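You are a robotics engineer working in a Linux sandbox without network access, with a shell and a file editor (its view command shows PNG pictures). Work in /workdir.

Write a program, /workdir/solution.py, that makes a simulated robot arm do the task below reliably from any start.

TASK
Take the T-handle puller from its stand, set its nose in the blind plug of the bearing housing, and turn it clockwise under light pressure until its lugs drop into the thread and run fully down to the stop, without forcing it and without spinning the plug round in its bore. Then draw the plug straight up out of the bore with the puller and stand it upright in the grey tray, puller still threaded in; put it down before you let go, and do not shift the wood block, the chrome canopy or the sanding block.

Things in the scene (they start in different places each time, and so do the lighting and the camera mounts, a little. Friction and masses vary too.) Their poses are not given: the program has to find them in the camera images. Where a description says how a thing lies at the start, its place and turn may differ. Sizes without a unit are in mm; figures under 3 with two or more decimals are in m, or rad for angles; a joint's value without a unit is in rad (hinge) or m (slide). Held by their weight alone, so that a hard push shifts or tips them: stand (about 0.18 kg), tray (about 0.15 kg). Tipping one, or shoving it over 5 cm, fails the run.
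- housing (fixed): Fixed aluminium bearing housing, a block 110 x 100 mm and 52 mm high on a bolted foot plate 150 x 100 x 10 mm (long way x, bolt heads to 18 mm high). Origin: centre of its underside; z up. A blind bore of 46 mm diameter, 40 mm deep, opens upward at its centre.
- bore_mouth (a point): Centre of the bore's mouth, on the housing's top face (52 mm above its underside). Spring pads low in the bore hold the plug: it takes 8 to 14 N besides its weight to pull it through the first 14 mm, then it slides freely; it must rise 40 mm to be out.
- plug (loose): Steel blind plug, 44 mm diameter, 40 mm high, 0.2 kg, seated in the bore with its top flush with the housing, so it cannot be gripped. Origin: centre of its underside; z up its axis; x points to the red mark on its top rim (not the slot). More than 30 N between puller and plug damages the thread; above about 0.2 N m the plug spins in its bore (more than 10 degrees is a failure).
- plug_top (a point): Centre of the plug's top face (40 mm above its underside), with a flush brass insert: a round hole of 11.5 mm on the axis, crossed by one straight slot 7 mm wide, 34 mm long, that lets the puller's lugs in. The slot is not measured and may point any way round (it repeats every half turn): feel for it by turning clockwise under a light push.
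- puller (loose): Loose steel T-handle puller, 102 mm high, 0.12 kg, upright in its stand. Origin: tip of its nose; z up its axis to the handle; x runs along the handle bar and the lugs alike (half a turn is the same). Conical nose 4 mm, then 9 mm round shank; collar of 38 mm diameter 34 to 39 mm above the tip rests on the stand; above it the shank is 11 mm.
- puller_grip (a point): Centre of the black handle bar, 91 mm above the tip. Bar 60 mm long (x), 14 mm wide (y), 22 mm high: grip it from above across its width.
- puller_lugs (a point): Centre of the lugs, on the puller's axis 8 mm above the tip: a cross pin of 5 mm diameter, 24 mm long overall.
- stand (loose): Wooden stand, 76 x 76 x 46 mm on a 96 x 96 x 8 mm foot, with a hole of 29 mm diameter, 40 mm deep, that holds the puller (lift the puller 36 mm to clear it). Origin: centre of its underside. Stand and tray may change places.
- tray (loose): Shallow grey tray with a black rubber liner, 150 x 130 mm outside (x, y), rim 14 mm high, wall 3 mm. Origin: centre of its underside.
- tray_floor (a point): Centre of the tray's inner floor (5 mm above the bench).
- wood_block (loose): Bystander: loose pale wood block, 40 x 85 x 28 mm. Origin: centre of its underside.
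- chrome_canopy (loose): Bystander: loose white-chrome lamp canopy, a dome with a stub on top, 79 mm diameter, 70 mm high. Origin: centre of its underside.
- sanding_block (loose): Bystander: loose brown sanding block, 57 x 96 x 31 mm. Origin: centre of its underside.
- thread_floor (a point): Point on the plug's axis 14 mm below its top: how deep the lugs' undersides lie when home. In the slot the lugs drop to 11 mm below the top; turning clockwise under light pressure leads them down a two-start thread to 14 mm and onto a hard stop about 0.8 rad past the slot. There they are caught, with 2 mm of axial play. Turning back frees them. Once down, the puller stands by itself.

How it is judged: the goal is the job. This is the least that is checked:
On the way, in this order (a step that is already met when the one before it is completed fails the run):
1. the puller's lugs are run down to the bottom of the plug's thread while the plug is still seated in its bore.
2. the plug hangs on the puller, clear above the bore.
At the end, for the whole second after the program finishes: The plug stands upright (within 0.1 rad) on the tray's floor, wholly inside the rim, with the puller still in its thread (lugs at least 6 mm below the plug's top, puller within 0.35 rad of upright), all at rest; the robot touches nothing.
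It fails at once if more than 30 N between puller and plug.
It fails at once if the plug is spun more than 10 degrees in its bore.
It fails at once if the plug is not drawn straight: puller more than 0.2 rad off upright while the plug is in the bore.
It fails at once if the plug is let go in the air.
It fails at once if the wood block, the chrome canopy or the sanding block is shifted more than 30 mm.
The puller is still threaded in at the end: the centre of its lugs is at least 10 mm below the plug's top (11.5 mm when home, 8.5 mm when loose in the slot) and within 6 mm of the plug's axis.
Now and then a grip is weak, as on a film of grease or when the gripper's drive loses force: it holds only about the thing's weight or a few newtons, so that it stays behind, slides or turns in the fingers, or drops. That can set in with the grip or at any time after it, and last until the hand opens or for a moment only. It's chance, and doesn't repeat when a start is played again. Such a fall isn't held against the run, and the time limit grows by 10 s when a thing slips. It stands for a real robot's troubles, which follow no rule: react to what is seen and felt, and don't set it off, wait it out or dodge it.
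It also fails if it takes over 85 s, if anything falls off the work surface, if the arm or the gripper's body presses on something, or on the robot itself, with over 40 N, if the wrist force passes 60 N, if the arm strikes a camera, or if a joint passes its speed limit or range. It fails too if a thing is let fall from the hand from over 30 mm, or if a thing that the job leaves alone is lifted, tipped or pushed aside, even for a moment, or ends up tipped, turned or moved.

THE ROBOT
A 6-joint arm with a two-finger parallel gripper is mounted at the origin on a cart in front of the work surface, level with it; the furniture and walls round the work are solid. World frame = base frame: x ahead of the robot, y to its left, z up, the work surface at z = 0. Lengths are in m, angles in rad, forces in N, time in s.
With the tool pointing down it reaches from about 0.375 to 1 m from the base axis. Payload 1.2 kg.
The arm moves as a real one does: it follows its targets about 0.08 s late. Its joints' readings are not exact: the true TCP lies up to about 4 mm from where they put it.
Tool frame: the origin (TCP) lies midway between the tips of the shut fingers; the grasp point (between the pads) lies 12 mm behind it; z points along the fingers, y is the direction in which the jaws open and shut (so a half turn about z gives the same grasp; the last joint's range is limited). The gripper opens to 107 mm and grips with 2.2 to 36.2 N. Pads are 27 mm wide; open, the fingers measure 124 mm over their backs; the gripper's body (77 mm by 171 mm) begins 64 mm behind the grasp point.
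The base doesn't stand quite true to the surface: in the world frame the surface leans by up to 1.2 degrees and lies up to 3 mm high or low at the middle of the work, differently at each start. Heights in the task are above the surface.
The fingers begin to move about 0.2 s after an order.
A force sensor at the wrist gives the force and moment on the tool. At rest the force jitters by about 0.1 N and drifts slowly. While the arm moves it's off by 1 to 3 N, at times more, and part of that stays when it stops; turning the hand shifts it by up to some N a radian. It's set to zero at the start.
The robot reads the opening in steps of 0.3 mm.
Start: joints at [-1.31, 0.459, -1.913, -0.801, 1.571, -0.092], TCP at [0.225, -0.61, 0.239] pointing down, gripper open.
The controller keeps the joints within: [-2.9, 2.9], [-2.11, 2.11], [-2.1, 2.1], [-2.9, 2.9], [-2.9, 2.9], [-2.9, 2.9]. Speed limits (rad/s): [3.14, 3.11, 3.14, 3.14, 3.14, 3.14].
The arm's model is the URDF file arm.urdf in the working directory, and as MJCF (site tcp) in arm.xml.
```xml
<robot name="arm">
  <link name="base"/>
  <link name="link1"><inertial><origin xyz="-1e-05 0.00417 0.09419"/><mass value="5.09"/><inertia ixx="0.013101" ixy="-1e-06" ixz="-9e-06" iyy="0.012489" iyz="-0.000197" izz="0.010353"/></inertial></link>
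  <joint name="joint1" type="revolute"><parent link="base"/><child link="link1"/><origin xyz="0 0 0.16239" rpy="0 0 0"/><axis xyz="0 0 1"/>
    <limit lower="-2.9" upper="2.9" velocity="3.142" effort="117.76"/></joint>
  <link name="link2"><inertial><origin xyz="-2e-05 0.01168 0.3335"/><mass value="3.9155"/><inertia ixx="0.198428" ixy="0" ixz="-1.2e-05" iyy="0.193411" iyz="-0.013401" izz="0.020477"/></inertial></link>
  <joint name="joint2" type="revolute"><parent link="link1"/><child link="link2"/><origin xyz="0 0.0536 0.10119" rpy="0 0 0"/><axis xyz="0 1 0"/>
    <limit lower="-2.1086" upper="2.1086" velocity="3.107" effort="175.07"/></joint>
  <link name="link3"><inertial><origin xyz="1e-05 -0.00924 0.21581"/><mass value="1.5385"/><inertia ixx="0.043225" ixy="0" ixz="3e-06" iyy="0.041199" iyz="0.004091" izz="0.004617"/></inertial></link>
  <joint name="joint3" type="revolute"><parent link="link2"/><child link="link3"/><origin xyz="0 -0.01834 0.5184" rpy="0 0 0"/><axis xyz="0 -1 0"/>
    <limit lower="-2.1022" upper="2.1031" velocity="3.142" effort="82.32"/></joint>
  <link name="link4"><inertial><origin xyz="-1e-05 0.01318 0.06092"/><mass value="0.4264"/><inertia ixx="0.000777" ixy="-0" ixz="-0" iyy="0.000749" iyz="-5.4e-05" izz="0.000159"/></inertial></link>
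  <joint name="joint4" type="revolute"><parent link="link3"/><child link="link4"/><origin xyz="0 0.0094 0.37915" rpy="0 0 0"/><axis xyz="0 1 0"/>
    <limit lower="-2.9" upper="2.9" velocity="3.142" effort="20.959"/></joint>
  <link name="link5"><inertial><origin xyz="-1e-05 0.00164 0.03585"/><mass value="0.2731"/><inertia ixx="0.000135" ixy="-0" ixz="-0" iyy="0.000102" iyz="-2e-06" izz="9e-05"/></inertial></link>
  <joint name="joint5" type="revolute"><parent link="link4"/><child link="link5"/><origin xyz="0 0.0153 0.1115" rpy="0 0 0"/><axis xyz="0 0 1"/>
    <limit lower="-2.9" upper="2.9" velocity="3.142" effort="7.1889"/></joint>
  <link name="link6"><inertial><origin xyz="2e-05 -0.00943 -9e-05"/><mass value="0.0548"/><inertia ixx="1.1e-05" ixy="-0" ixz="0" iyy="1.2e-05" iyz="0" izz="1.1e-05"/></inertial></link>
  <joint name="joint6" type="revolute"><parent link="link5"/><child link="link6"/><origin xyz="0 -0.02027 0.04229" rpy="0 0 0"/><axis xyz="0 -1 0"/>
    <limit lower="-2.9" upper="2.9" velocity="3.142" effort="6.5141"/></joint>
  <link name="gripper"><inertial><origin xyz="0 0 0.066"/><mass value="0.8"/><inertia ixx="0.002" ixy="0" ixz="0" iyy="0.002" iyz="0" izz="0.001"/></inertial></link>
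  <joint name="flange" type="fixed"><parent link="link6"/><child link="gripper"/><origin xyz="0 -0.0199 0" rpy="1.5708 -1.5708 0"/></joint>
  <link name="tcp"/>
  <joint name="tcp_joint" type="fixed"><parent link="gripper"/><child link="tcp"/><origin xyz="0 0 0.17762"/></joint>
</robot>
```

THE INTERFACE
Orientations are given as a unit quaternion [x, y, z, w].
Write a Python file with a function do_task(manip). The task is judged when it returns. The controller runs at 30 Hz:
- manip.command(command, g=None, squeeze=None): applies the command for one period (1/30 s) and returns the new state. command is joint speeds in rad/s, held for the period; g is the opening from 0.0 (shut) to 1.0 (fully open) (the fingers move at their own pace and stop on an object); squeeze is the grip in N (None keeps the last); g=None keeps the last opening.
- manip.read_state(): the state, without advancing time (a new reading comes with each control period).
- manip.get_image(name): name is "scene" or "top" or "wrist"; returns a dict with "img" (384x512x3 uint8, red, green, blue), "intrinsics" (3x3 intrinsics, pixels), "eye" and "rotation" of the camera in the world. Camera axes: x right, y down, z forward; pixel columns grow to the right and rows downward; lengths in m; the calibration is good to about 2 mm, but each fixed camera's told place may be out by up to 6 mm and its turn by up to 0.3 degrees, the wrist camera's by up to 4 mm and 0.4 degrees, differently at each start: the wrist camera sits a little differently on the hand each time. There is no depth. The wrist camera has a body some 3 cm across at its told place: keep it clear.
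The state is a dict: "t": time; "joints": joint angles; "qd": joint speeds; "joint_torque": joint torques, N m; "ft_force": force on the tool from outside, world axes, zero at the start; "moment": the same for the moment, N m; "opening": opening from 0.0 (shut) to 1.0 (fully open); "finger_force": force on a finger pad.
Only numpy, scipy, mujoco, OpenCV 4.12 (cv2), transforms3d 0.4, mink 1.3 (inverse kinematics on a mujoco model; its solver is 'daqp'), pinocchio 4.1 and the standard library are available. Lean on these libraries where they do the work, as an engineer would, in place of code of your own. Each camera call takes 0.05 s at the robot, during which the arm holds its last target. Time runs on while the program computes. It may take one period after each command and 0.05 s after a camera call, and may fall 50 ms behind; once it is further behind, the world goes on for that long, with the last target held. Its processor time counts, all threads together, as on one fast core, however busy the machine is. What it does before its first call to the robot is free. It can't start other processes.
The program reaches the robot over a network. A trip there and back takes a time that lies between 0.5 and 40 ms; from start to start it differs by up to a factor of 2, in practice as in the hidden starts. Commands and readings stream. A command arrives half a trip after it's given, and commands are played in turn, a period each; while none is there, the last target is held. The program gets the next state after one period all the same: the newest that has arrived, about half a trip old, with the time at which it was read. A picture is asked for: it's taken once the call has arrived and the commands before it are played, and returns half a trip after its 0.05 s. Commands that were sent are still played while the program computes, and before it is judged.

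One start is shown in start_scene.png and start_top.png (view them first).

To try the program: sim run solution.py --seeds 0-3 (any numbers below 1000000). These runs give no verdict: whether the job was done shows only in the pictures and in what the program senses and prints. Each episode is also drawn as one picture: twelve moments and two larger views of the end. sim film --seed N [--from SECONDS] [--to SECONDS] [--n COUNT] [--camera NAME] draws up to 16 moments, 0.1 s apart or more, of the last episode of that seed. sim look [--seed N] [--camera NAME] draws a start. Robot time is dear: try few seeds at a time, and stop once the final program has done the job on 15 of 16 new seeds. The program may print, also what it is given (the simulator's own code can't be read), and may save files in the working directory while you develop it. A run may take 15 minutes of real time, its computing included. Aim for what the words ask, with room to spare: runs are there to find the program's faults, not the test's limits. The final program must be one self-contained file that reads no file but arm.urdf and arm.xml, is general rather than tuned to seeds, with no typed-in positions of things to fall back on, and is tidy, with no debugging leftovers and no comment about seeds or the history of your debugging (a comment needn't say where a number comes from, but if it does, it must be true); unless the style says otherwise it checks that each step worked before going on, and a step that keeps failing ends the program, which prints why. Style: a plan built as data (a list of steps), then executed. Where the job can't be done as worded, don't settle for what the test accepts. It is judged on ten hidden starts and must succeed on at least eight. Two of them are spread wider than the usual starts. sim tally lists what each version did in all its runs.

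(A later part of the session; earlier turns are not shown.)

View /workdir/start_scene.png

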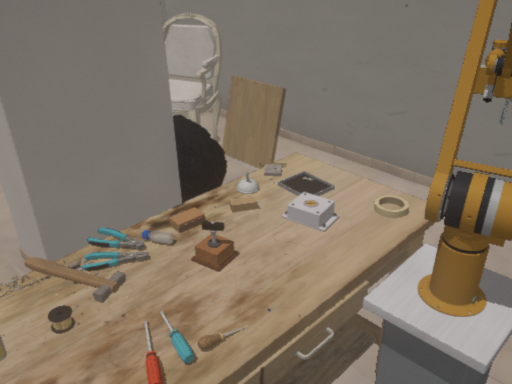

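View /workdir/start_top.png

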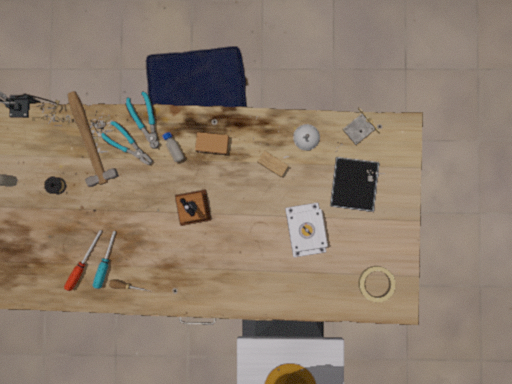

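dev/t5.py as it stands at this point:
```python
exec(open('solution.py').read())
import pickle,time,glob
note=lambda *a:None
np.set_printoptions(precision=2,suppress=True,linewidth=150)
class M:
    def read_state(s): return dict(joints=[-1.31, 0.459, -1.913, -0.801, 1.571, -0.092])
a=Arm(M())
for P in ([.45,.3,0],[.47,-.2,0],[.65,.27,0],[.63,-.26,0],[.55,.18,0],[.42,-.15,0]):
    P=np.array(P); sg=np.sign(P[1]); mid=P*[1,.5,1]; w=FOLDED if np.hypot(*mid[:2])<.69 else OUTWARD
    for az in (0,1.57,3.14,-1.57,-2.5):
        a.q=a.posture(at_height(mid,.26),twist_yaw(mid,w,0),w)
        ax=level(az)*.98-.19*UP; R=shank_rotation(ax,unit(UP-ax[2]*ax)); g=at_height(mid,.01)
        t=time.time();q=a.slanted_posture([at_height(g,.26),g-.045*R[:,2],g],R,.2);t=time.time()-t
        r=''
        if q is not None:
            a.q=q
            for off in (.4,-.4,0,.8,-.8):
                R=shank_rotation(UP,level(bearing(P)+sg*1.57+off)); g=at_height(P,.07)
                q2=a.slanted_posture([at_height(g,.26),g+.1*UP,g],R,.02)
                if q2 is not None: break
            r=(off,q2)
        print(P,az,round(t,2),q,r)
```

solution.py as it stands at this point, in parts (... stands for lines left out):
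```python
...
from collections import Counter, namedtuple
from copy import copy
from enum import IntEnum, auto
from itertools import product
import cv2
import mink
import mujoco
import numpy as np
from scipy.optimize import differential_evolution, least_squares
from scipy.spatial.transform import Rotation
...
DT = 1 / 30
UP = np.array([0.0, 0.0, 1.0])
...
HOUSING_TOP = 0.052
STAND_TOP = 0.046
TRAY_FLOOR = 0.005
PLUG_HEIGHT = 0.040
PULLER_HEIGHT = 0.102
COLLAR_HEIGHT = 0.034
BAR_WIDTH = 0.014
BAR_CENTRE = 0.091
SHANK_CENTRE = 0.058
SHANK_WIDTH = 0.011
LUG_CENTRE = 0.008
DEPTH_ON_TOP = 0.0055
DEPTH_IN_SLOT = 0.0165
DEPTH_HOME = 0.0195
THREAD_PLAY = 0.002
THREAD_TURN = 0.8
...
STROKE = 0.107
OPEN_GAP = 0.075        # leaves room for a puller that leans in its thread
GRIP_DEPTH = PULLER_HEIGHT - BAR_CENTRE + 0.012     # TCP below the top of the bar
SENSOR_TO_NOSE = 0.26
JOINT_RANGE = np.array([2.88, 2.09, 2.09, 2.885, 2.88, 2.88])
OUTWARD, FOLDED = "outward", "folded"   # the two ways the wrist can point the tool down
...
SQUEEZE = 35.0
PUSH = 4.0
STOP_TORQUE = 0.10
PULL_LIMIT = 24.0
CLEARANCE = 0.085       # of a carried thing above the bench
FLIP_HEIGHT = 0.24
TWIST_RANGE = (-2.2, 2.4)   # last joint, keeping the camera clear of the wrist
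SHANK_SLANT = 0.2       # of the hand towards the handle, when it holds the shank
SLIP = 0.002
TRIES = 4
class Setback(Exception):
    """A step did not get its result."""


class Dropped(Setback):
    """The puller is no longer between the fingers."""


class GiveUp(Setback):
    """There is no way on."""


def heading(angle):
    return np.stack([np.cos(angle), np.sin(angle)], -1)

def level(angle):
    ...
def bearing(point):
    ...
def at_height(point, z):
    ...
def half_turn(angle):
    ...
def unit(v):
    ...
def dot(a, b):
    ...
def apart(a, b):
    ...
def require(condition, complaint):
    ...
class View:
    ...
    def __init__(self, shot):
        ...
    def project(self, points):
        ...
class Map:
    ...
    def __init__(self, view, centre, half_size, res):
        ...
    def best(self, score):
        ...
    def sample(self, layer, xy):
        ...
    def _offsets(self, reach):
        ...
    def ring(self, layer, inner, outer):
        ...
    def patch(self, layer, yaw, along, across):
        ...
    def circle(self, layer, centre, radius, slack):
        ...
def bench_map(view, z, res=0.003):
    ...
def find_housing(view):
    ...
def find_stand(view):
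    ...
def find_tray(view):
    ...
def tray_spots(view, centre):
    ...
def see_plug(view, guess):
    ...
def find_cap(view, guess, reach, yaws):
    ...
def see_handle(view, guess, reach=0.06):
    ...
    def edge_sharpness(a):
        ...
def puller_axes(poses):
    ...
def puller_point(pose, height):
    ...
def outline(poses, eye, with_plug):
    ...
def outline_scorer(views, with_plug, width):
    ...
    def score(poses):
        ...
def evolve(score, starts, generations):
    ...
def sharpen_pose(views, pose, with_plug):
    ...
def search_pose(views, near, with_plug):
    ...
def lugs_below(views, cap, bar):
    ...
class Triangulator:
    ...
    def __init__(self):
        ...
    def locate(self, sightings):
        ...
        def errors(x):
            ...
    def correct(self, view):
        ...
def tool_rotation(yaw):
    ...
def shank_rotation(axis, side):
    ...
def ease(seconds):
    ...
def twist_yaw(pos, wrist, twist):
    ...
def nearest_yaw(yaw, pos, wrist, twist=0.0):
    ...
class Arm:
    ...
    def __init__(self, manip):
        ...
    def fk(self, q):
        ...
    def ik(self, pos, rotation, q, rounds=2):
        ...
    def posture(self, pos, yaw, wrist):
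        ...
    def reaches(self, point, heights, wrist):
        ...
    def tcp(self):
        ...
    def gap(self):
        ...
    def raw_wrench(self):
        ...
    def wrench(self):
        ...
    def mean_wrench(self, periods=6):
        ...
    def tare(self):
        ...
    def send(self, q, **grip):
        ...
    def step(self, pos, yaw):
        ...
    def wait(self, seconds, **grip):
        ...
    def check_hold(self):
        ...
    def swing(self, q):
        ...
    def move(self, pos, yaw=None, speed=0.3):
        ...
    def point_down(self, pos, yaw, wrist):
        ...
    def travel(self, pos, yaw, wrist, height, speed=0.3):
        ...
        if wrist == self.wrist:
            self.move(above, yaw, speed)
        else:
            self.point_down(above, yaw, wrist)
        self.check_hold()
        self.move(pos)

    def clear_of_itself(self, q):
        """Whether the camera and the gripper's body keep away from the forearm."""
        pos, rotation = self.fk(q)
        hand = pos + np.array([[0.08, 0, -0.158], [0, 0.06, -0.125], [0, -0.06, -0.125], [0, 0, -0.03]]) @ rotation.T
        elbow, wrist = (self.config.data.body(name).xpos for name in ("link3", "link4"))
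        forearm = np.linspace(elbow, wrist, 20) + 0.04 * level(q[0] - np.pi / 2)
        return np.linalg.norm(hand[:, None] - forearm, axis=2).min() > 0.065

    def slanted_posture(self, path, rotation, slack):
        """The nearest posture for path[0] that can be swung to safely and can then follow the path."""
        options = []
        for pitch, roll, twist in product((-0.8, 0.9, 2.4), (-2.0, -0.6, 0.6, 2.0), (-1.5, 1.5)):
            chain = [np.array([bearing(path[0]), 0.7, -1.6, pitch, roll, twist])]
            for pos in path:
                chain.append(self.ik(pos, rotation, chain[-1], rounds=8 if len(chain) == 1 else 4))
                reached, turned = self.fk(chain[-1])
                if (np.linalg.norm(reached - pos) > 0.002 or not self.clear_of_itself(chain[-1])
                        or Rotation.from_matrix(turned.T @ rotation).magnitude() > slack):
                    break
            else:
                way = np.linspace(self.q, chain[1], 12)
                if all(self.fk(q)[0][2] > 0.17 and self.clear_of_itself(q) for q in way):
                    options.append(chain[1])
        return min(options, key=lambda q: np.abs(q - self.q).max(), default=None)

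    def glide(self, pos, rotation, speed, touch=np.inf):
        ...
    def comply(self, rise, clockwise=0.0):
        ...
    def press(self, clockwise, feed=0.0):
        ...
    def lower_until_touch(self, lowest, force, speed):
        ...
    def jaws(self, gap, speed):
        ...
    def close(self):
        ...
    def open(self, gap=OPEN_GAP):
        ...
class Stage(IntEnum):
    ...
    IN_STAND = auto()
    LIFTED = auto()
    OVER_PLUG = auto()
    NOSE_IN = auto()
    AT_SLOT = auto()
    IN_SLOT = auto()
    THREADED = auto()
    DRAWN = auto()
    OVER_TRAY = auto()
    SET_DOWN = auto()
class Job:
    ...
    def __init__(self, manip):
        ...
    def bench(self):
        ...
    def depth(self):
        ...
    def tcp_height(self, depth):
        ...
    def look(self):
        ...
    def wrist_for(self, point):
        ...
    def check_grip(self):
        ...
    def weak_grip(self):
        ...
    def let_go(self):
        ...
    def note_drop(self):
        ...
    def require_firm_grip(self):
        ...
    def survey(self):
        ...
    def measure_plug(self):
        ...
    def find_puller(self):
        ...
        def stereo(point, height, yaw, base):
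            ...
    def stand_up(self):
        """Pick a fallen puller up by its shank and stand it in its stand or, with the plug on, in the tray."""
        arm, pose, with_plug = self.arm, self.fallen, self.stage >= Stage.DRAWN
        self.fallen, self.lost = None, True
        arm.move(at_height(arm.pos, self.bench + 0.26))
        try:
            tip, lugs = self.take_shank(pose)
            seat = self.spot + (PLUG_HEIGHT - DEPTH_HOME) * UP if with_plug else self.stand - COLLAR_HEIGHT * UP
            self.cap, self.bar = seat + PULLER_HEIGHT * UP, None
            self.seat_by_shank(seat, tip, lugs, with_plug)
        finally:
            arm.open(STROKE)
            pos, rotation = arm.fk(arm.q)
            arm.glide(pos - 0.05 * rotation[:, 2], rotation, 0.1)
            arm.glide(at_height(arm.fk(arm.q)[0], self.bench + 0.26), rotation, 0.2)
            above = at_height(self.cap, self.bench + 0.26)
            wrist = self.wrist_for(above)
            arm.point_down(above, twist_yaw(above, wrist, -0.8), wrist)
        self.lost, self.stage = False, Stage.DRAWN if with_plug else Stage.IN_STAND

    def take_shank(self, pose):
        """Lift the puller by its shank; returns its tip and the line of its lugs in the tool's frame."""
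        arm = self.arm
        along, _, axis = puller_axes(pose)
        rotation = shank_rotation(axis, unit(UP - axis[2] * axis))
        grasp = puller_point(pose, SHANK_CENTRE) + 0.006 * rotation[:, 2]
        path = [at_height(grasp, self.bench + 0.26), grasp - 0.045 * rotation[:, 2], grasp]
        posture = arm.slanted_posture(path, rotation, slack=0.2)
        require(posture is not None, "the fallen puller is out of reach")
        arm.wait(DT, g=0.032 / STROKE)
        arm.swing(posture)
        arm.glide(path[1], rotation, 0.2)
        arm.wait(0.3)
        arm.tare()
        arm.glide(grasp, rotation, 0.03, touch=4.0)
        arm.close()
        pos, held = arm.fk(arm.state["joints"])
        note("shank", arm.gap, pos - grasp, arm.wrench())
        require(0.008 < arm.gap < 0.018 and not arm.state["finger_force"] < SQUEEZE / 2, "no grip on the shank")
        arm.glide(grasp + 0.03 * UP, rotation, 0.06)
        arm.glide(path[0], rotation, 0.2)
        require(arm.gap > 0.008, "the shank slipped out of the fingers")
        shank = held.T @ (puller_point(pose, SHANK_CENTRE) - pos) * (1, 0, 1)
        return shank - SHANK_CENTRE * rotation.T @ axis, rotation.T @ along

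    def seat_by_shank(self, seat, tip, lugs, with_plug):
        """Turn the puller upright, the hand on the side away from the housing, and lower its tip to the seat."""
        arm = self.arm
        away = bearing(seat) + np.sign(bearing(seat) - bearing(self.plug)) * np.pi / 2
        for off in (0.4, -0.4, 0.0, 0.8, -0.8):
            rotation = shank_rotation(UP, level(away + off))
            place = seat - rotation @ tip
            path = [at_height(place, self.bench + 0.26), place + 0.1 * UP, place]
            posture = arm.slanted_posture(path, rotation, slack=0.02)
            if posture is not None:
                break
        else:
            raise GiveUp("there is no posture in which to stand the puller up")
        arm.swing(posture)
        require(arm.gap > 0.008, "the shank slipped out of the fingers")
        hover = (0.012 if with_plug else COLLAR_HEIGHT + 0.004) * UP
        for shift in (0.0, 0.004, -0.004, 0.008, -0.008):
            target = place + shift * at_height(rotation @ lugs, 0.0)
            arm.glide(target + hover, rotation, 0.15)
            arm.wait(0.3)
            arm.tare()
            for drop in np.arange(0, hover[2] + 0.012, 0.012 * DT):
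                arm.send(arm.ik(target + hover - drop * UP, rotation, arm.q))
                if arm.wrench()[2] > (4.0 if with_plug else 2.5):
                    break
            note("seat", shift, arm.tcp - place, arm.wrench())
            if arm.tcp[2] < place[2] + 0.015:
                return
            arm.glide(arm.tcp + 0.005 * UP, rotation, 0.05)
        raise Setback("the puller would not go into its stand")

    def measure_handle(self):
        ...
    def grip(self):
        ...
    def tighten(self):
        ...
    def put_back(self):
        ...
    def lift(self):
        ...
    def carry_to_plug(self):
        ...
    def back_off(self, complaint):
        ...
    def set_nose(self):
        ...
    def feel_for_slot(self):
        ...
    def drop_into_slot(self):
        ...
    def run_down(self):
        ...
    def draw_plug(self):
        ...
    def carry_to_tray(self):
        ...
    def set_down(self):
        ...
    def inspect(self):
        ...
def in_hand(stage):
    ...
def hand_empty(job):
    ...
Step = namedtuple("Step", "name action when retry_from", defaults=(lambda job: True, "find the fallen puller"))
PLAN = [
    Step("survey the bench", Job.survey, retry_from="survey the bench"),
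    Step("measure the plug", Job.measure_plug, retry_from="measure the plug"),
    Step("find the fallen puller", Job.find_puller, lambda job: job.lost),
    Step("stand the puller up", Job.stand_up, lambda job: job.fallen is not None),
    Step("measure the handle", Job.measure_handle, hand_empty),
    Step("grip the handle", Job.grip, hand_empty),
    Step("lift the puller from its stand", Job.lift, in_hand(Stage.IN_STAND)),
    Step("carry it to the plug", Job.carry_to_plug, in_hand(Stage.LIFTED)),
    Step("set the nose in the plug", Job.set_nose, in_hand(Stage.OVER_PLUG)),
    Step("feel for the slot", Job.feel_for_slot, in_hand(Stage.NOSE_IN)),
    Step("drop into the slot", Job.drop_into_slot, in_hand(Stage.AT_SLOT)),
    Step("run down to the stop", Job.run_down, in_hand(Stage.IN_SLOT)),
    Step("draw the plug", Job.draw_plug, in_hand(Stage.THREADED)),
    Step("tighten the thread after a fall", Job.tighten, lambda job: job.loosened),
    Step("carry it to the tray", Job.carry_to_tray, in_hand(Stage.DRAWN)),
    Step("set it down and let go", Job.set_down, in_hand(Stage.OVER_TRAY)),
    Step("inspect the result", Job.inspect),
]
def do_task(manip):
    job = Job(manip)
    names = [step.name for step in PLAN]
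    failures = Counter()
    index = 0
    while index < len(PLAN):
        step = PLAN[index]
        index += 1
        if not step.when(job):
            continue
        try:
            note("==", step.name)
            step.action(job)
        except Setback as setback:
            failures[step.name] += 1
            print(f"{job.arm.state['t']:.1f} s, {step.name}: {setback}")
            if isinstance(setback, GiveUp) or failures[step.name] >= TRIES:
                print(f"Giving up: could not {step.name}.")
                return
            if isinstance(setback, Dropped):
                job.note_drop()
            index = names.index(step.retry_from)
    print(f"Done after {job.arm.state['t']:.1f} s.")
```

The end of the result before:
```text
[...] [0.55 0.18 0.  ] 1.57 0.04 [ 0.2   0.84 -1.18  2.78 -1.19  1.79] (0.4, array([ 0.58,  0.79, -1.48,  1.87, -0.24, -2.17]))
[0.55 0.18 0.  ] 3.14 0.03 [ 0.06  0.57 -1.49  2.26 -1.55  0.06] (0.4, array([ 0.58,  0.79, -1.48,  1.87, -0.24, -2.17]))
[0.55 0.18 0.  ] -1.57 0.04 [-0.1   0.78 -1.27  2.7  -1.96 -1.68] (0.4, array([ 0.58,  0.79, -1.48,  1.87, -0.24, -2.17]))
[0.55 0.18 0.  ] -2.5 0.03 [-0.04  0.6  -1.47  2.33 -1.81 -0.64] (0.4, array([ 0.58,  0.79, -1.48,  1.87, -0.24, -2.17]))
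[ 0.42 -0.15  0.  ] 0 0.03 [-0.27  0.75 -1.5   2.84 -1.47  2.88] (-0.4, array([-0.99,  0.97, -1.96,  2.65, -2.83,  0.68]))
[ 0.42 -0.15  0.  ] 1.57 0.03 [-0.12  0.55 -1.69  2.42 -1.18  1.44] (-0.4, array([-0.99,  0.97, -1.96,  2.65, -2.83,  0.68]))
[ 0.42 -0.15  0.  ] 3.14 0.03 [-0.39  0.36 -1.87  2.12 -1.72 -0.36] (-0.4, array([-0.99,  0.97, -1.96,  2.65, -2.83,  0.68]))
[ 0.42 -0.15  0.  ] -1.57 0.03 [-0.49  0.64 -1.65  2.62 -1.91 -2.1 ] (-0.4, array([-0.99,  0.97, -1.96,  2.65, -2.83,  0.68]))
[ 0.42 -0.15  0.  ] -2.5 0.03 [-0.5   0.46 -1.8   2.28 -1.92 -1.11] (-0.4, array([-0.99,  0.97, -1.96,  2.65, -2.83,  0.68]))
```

```bash
cd /workdir; cat > dev/ed.py <<'E'
s=open('solution.py').read()
def rep(a,b):
    global s
    assert s.count(a)==1,a
    s=s.replace(a,b)
def between(a,b,new):
    global s
    i=s.index(a); j=s.index(b,i); s=s[:i]+new+s[j:]
def save(): open('solution.py','w').write(s)
E
python3 - <<'E'
exec(open('dev/ed.py').read())
rep('''    def clear_of_itself(self, q):
        """Whether the camera and the gripper's body keep away from the forearm."""''','''    def is_clear(self, q):
        """Whether the camera and the gripper's body keep away from the forearm, and the wrist from the bench."""''')
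s=s.replace("clear_of_itself","is_clear")
rep("return np.linalg.norm(hand[:, None] - forearm, axis=2).min() > 0.065","return wrist[2] > 0.13 and np.linalg.norm(hand[:, None] - forearm, axis=2).min() > 0.065")
rep("(0.4, -0.4, 0.0, 0.8, -0.8)","(0.4, -0.4, 0.25, -0.25, 0.6, -0.6, 0.9, -0.9)")
rep("(-2.0, -0.6, 0.6, 2.0), (-1.5, 1.5)","(-2.4, -0.7, 0.7, 2.4), (-2.0, 0.0, 2.0)")
rep("class GiveUp(Setback)","class GiveUp(Exception)")
between("        try:\n            tip, lugs = self.take_shank","    def take_shank",'''        seat = self.spot + (PLUG_HEIGHT - DEPTH_HOME) * UP if with_plug else self.stand - COLLAR_HEIGHT * UP
        try:
            self.seat_by_shank(seat, *self.take_shank(pose), with_plug)
        except Setback:
            self.withdraw(0.032)
            raise
        self.withdraw(STROKE)
        self.lost, self.stage = False, Stage.DRAWN if with_plug else Stage.IN_STAND

    def withdraw(self, gap):
        """Open a slanted hand, back away, and point it down again over the puller."""
        arm = self.arm
        arm.open(gap)
        pos, rotation = arm.fk(arm.q)
        back = pos - 0.05 * rotation[:, 2]
        arm.glide(back, rotation, 0.1)
        arm.glide(at_height(back, self.bench + 0.26), rotation, 0.2)
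        above = at_height(self.cap, self.bench + 0.26)
        wrist = self.stand_wrist if apart(above, self.stand) < 0.02 else self.wrist_for(above)
        arm.point_down(above, twist_yaw(above, wrist, -0.8), wrist)

''')
rep('''        arm.swing(posture)
        require(arm.gap > 0.008, "the shank slipped out of the fingers")
''','''        arm.swing(posture)
        require(arm.gap > 0.008, "the shank slipped out of the fingers")
        self.cap, self.bar = seat + PULLER_HEIGHT * UP, None
''')
rep("not arm.state[\"finger_force\"] < SQUEEZE / 2","arm.state[\"finger_force\"] > SQUEEZE / 2")
rep("if isinstance(setback, GiveUp) or failures","if failures")
rep('''            index = names.index(step.retry_from)
''','''            index = names.index(step.retry_from)
        except GiveUp as reason:
            print(f"Giving up: {reason}.")
            return
''')
save()
E
sed -i 's/(.4,-.4,0,.8,-.8)/(0.4, -0.4, 0.25, -0.25, 0.6, -0.6, 0.9, -0.9)/' dev/t5.py; OMP_NUM_THREADS=1 python3 dev/t5.py | cut -c1-160
cat > dev/inj2.py <<'E'

def _inject(name, frac):
    k=[s.name for s in PLAN].index(name); act=PLAN[k].action; done=[0]
    def action(job):
        a=job.arm; p0=a.pos.copy(); goal=job.plug if 'plug' in name else job.spot; st=a.step
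        def step(pos,yaw):
            st(pos,yaw)
            if not done[0] and apart(pos,p0)>frac*apart(goal,p0):
                done[0]=1; a.send(a.q,g=0.17)
            elif 0<done[0]<8:
                done[0]+=1
                if done[0]==8: a.send(a.q,g=0.0)
        a.step=step
        try: act(job)
        finally: a.step=st
    PLAN[k]=PLAN[k]._replace(action=action)
E
(cat dev/inj2.py; echo '_inject("carry it to the plug",0.25)') > dev/i_a.py
(cat dev/inj2.py; echo '_inject("carry it to the tray",0.35)') > dev/i_b.py
```

```text
[0.45 0.3  0.  ] 0 0.06 [ 0.18  0.8  -1.36  2.88 -1.61 -2.88] (0.4, array([ 0.87,  0.75, -1.58,  1.86, -0.23, -2.09]))
[0.45 0.3  0.  ] 1.57 0.04 [ 0.36  0.72 -1.45  2.69 -1.21  1.96] (0.4, array([ 0.87,  0.76, -1.58,  1.87, -0.23, -2.09]))
[0.45 0.3  0.  ] 3.14 0.05 [ 0.24  0.44 -1.73  2.16 -1.48  0.22] (0.4, array([ 0.87,  0.76, -1.58,  1.87, -0.23, -2.09]))
[0.45 0.3  0.  ] -1.57 0.04 [ 0.02  0.62 -1.59  2.5  -1.96 -1.56] (0.4, array([ 0.87,  0.75, -1.58,  1.86, -0.23, -2.09]))
[0.45 0.3  0.  ] -2.5 0.05 [ 0.1   0.45 -1.73  2.19 -1.77 -0.5 ] (0.4, array([ 0.87,  0.76, -1.58,  1.87, -0.23, -2.09]))
[ 0.47 -0.2   0.  ] 0 0.06 [-0.29  0.8  -1.34  2.88 -1.46  2.87] (-0.9, None)
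[ 0.47 -0.2   0.  ] 1.57 0.05 [-0.16  0.63 -1.53  2.48 -1.18  1.4 ] (-0.9, None)
[ 0.47 -0.2   0.  ] 3.14 0.05 [-0.4   0.45 -1.72  2.18 -1.72 -0.37] (-0.9, None)
[ 0.47 -0.2   0.  ] -1.57 0.05 [-0.49  0.72 -1.47  2.71 -1.91 -2.1 ] (-0.9, None)
[ 0.47 -0.2   0.  ] -2.5 0.05 [-0.49  0.54 -1.65  2.35 -1.92 -1.1 ] (-0.9, None)
[0.65 0.27 0.  ] 0 0.05 [ 0.1   0.55 -1.54 -0.13  1.61  0.09] (0.4, array([ 0.61,  0.94, -1.07,  1.97, -0.27, -2.33]))
[0.65 0.27 0.  ] 1.57 0.06 [ 0.24  0.99 -0.78  2.88 -1.19  1.77] (0.4, array([ 0.61,  0.94, -1.07,  1.97, -0.27, -2.33]))
[0.65 0.27 0.  ] 3.14 0.06 [ 0.13  0.77 -1.11  2.44 -1.52  0.12] (0.4, array([ 0.61,  0.94, -1.07,  1.97, -0.27, -2.33]))
[0.65 0.27 0.  ] -1.57 0.07 [-0.01  0.98 -0.83  2.88 -1.96 -1.58] (0.4, array([ 0.61,  0.94, -1.07,  1.97, -0.27, -2.33]))
[0.65 0.27 0.  ] -2.5 0.05 [ 0.04  0.8  -1.08  2.51 -1.79 -0.56] (0.4, array([ 0.61,  0.94, -1.07,  1.97, -0.27, -2.33]))
[ 0.63 -0.26  0.  ] 0 0.05 [-0.26  0.51 -1.6  -0.17  1.47 -0.24] (0.25, array([-0.74,  0.8 , -1.25,  0.75,  2.51, -2.86]))
[ 0.63 -0.26  0.  ] 1.57 0.07 [-0.17  0.93 -0.9   2.81 -1.19  1.39] (0.25, array([-0.74,  0.8 , -1.25,  0.75,  2.51, -2.86]))
[ 0.63 -0.26  0.  ] 3.14 0.06 [-0.34  0.73 -1.19  2.42 -1.7  -0.31] (0.25, array([-0.74,  0.8 , -1.25,  0.75,  2.51, -2.86]))
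[ 0.63 -0.26  0.  ] -1.57 0.07 [-0.42  0.95 -0.9   2.88 -1.94 -1.97] (0.25, array([-0.74,  0.8 , -1.25,  0.75,  2.51, -2.86]))
[ 0.63 -0.26  0.  ] -2.5 0.07 [-0.41  0.82 -1.08  2.61 -1.91 -1.02] (0.25, array([-0.74,  0.8 , -1.25,  0.75,  2.51, -2.86]))
[0.55 0.18 0.  ] 0 0.05 [ 0.05  0.38 -1.83 -0.25  1.59  0.04] (0.4, array([ 0.58,  0.79, -1.48,  1.87, -0.24, -2.17]))
[0.55 0.18 0.  ] 1.57 0.06 [ 0.2   0.84 -1.18  2.78 -1.19  1.79] (0.4, array([ 0.58,  0.79, -1.48,  1.87, -0.24, -2.17]))
[0.55 0.18 0.  ] 3.14 0.05 [ 0.06  0.57 -1.49  2.26 -1.55  0.06] (0.4, array([ 0.58,  0.79, -1.48,  1.87, -0.24, -2.17]))
[0.55 0.18 0.  ] -1.57 0.06 [-0.1   0.78 -1.27  2.7  -1.96 -1.68] (0.4, array([ 0.58,  0.79, -1.48,  1.87, -0.24, -2.17]))
[0.55 0.18 0.  ] -2.5 0.05 [-0.04  0.61 -1.46  2.33 -1.81 -0.64] (0.4, array([ 0.58,  0.79, -1.48,  1.87, -0.24, -2.17]))
[ 0.42 -0.15  0.  ] 0 0.04 [-0.27  0.75 -1.5   2.84 -1.47  2.88] (-0.9, None)
[ 0.42 -0.15  0.  ] 1.57 0.04 [-0.12  0.55 -1.69  2.42 -1.18  1.44] (-0.9, None)
[ 0.42 -0.15  0.  ] 3.14 0.05 [-0.39  0.36 -1.87  2.12 -1.72 -0.36] (-0.9, None)
[ 0.42 -0.15  0.  ] -1.57 0.04 [-0.49  0.64 -1.65  2.62 -1.91 -2.1 ] (-0.9, None)
[ 0.42 -0.15  0.  ] -2.5 0.05 [-0.5   0.46 -1.8   2.28 -1.92 -1.11] (-0.9, None)
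```

```bash
cd /workdir; cat > dev/t6.py <<'E'
exec(open('dev/t5.py').read().split('for P in')[0])
for P in ([.47,-.2,0],[.42,-.15,0],[.55,-.2,0]):
  P=np.array(P)
  a.q=a.posture(at_height(P,.26),twist_yaw(P,FOLDED,0),FOLDED)
  for off in np.arange(-1.6,1.3,.15):
    R=shank_rotation(UP,level(bearing(P)-1.57+off)); g=at_height(P,.07); sols={}
    for pitch, roll, twist in product((-0.8, 0.9, 2.4), (-2.4, -0.7, 0.7, 2.4), (-2.0, 0.0, 2.0)):
        q=a.ik(g,R,np.array([bearing(g),.7,-1.6,pitch,roll,twist]),20); p,r=a.fk(q)
        e=Rotation.from_matrix(r.T@R).magnitude()
        if e<.1 and np.linalg.norm(p-g)<.002 and a.is_clear(q): sols[tuple(q.round(1))]=round(e,2)
    print(P,round(off,2),[(np.array(k),v) for k,v in sols.items()],a.slanted_posture([at_height(g,.26),g+.1*UP,g],R,.02))
E
OMP_NUM_THREADS=1 python3 dev/t6.py | sed 's/array//g;s/np.float64//g'
```

```text
[ 0.47 -0.2   0.  ] -1.6 [] None
[ 0.47 -0.2   0.  ] -1.45 [] None
[ 0.47 -0.2   0.  ] -1.3 [] None
[ 0.47 -0.2   0.  ] -1.15 [] None
[ 0.47 -0.2   0.  ] -1.0 [] None
[ 0.47 -0.2   0.  ] -0.85 [(([-0.9,  0.8, -2.1,  0.8, -2.8,  2.5]), 0.01)] [-0.94  0.45 -2.03  1.25 -2.78  2.58]
[ 0.47 -0.2   0.  ] -0.7 [(([-1. ,  0.9, -1.9,  1.3, -2.9,  2.2]), 0.02)] [-0.96  0.6  -1.87  1.63 -2.88  2.19]
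[ 0.47 -0.2   0.  ] -0.55 [] None
[ 0.47 -0.2   0.  ] -0.4 [] None
[ 0.47 -0.2   0.  ] -0.25 [] None
[ 0.47 -0.2   0.  ] -0.1 [(([-0.9,  0.8, -2.1, -0.2,  2.7, -2.7]), 0.01)] [-0.92  0.44 -2.01  0.23  2.68 -2.73]
[ 0.47 -0.2   0.  ] 0.05 [(([-0.9,  0.8, -2. , -0. ,  2.6, -2.8]), 0.0)] [-0.9   0.49 -1.89  0.39  2.56 -2.83]
[ 0.47 -0.2   0.  ] 0.2 [(([-0.9,  0.8, -1.9,  0.1,  2.5, -2.9]), 0.01)] [-0.87  0.53 -1.8   0.49  2.45 -2.88]
[ 0.47 -0.2   0.  ] 0.35 [(([-0.8,  0.9, -1.8,  0.1,  2.3, -2.9]), 0.04)] None
[ 0.47 -0.2   0.  ] 0.5 [(([-0.8,  0.9, -1.7,  0.2,  2.2, -2.9]), 0.08)] None
[ 0.47 -0.2   0.  ] 0.65 [] None
[ 0.47 -0.2   0.  ] 0.8 [] None
[ 0.47 -0.2   0.  ] 0.95 [] None
[ 0.47 -0.2   0.  ] 1.1 [] None
[ 0.47 -0.2   0.  ] 1.25 [] None
[ 0.42 -0.15  0.  ] -1.6 [] None
[ 0.42 -0.15  0.  ] -1.45 [] None
[ 0.42 -0.15  0.  ] -1.3 [] None
[ 0.42 -0.15  0.  ] -1.15 [] None
[ 0.42 -0.15  0.  ] -1.0 [] None
[ 0.42 -0.15  0.  ] -0.85 [(([-1. ,  0.9, -2.1,  1.2, -2.9,  2.1]), 0.07)] None
[ 0.42 -0.15  0.  ] -0.7 [(([-1. ,  1. , -2. ,  1.5, -2.9,  1.8]), 0.06)] None
[ 0.42 -0.15  0.  ] -0.55 [] None
[ 0.42 -0.15  0.  ] -0.4 [] None
[ 0.42 -0.15  0.  ] -0.25 [] None
[ 0.42 -0.15  0.  ] -0.1 [] None
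[ 0.42 -0.15  0.  ] 0.05 [(([-0.9,  0.8, -2.1, -0. ,  2.5, -2.9]), 0.06)] None
[ 0.42 -0.15  0.  ] 0.2 [(([-0.9,  0.8, -2.1, -0. ,  2.4, -2.9]), 0.03)] None
[ 0.42 -0.15  0.  ] 0.35 [(([-0.8,  0.8, -2. ,  0. ,  2.3, -2.9]), 0.06)] None
[ 0.42 -0.15  0.  ] 0.5 [(([-0.8,  0.8, -1.9,  0.1,  2.2, -2.9]), 0.09)] None
[ 0.42 -0.15  0.  ] 0.65 [] None
[ 0.42 -0.15  0.  ] 0.8 [] None
[ 0.42 -0.15  0.  ] 0.95 [] None
[ 0.42 -0.15  0.  ] 1.1 [] None
[ 0.42 -0.15  0.  ] 1.25 [] None
[ 0.55 -0.2   0.  ] -1.6 [] None
[ 0.55 -0.2   0.  ] -1.45 [] None
[ 0.55 -0.2   0.  ] -1.3 [] None
[ 0.55 -0.2   0.  ] -1.15 [(([-0.7,  0.8, -2.1,  0.7, -2.4,  2.9]), 0.09)] None
[ 0.55 -0.2   0.  ] -1.0 [(([-0.8,  0.8, -2.1,  0.6, -2.5,  2.8]), 0.0)] [-0.77  0.44 -1.98  1.07 -2.53  2.85]
[ 0.55 -0.2   0.  ] -0.85 [(([-0.8,  0.8, -2. ,  0.8, -2.7,  2.7]), 0.0)] [-0.8   0.51 -1.87  1.24 -2.7   2.7 ]
[ 0.55 -0.2   0.  ] -0.7 [(([-0.8,  0.9, -1.8,  1.2, -2.8,  2.4]), 0.0)] [-0.82  0.63 -1.71  1.54 -2.84  2.42]
[ 0.55 -0.2   0.  ] -0.55 [(([-0.8,  1.1, -1.5,  1.8, -2.9,  1.9]), 0.05)] None
[ 0.55 -0.2   0.  ] -0.4 [] None
[ 0.55 -0.2   0.  ] -0.25 [(([-0.8,  0.9, -2.1, -0.5,  2.8, -2.4]), 0.0)] [-0.82  0.48 -2.03 -0.1   2.84 -2.43]
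[ 0.55 -0.2   0.  ] -0.1 [(([-0.8,  0.9, -1.9, -0.2,  2.7, -2.7]), 0.0)] [-0.81  0.53 -1.85  0.24  2.73 -2.66]
[ 0.55 -0.2   0.  ] 0.05 [(([-0.8,  0.9, -1.8,  0.1,  2.6, -2.8]), 0.0)] [-0.79  0.58 -1.71  0.44  2.62 -2.78]
[ 0.55 -0.2   0.  ] 0.2 [(([-0.8,  0.9, -1.7,  0.2,  2.5, -2.9]), 0.0)] [-0.76  0.64 -1.59  0.57  2.5  -2.87]
[ 0.55 -0.2   0.  ] 0.35 [(([-0.7,  0.9, -1.6,  0.3,  2.4, -2.9]), 0.03)] None
[ 0.55 -0.2   0.  ] 0.5 [(([-0.7,  1. , -1.5,  0.4,  2.3, -2.9]), 0.07)] None
[ 0.55 -0.2   0.  ] 0.65 [] None
[ 0.55 -0.2   0.  ] 0.8 [] None
[ 0.55 -0.2   0.  ] 0.95 [] None
[ 0.55 -0.2   0.  ] 1.1 [] None
[ 0.55 -0.2   0.  ] 1.25 [] None
```

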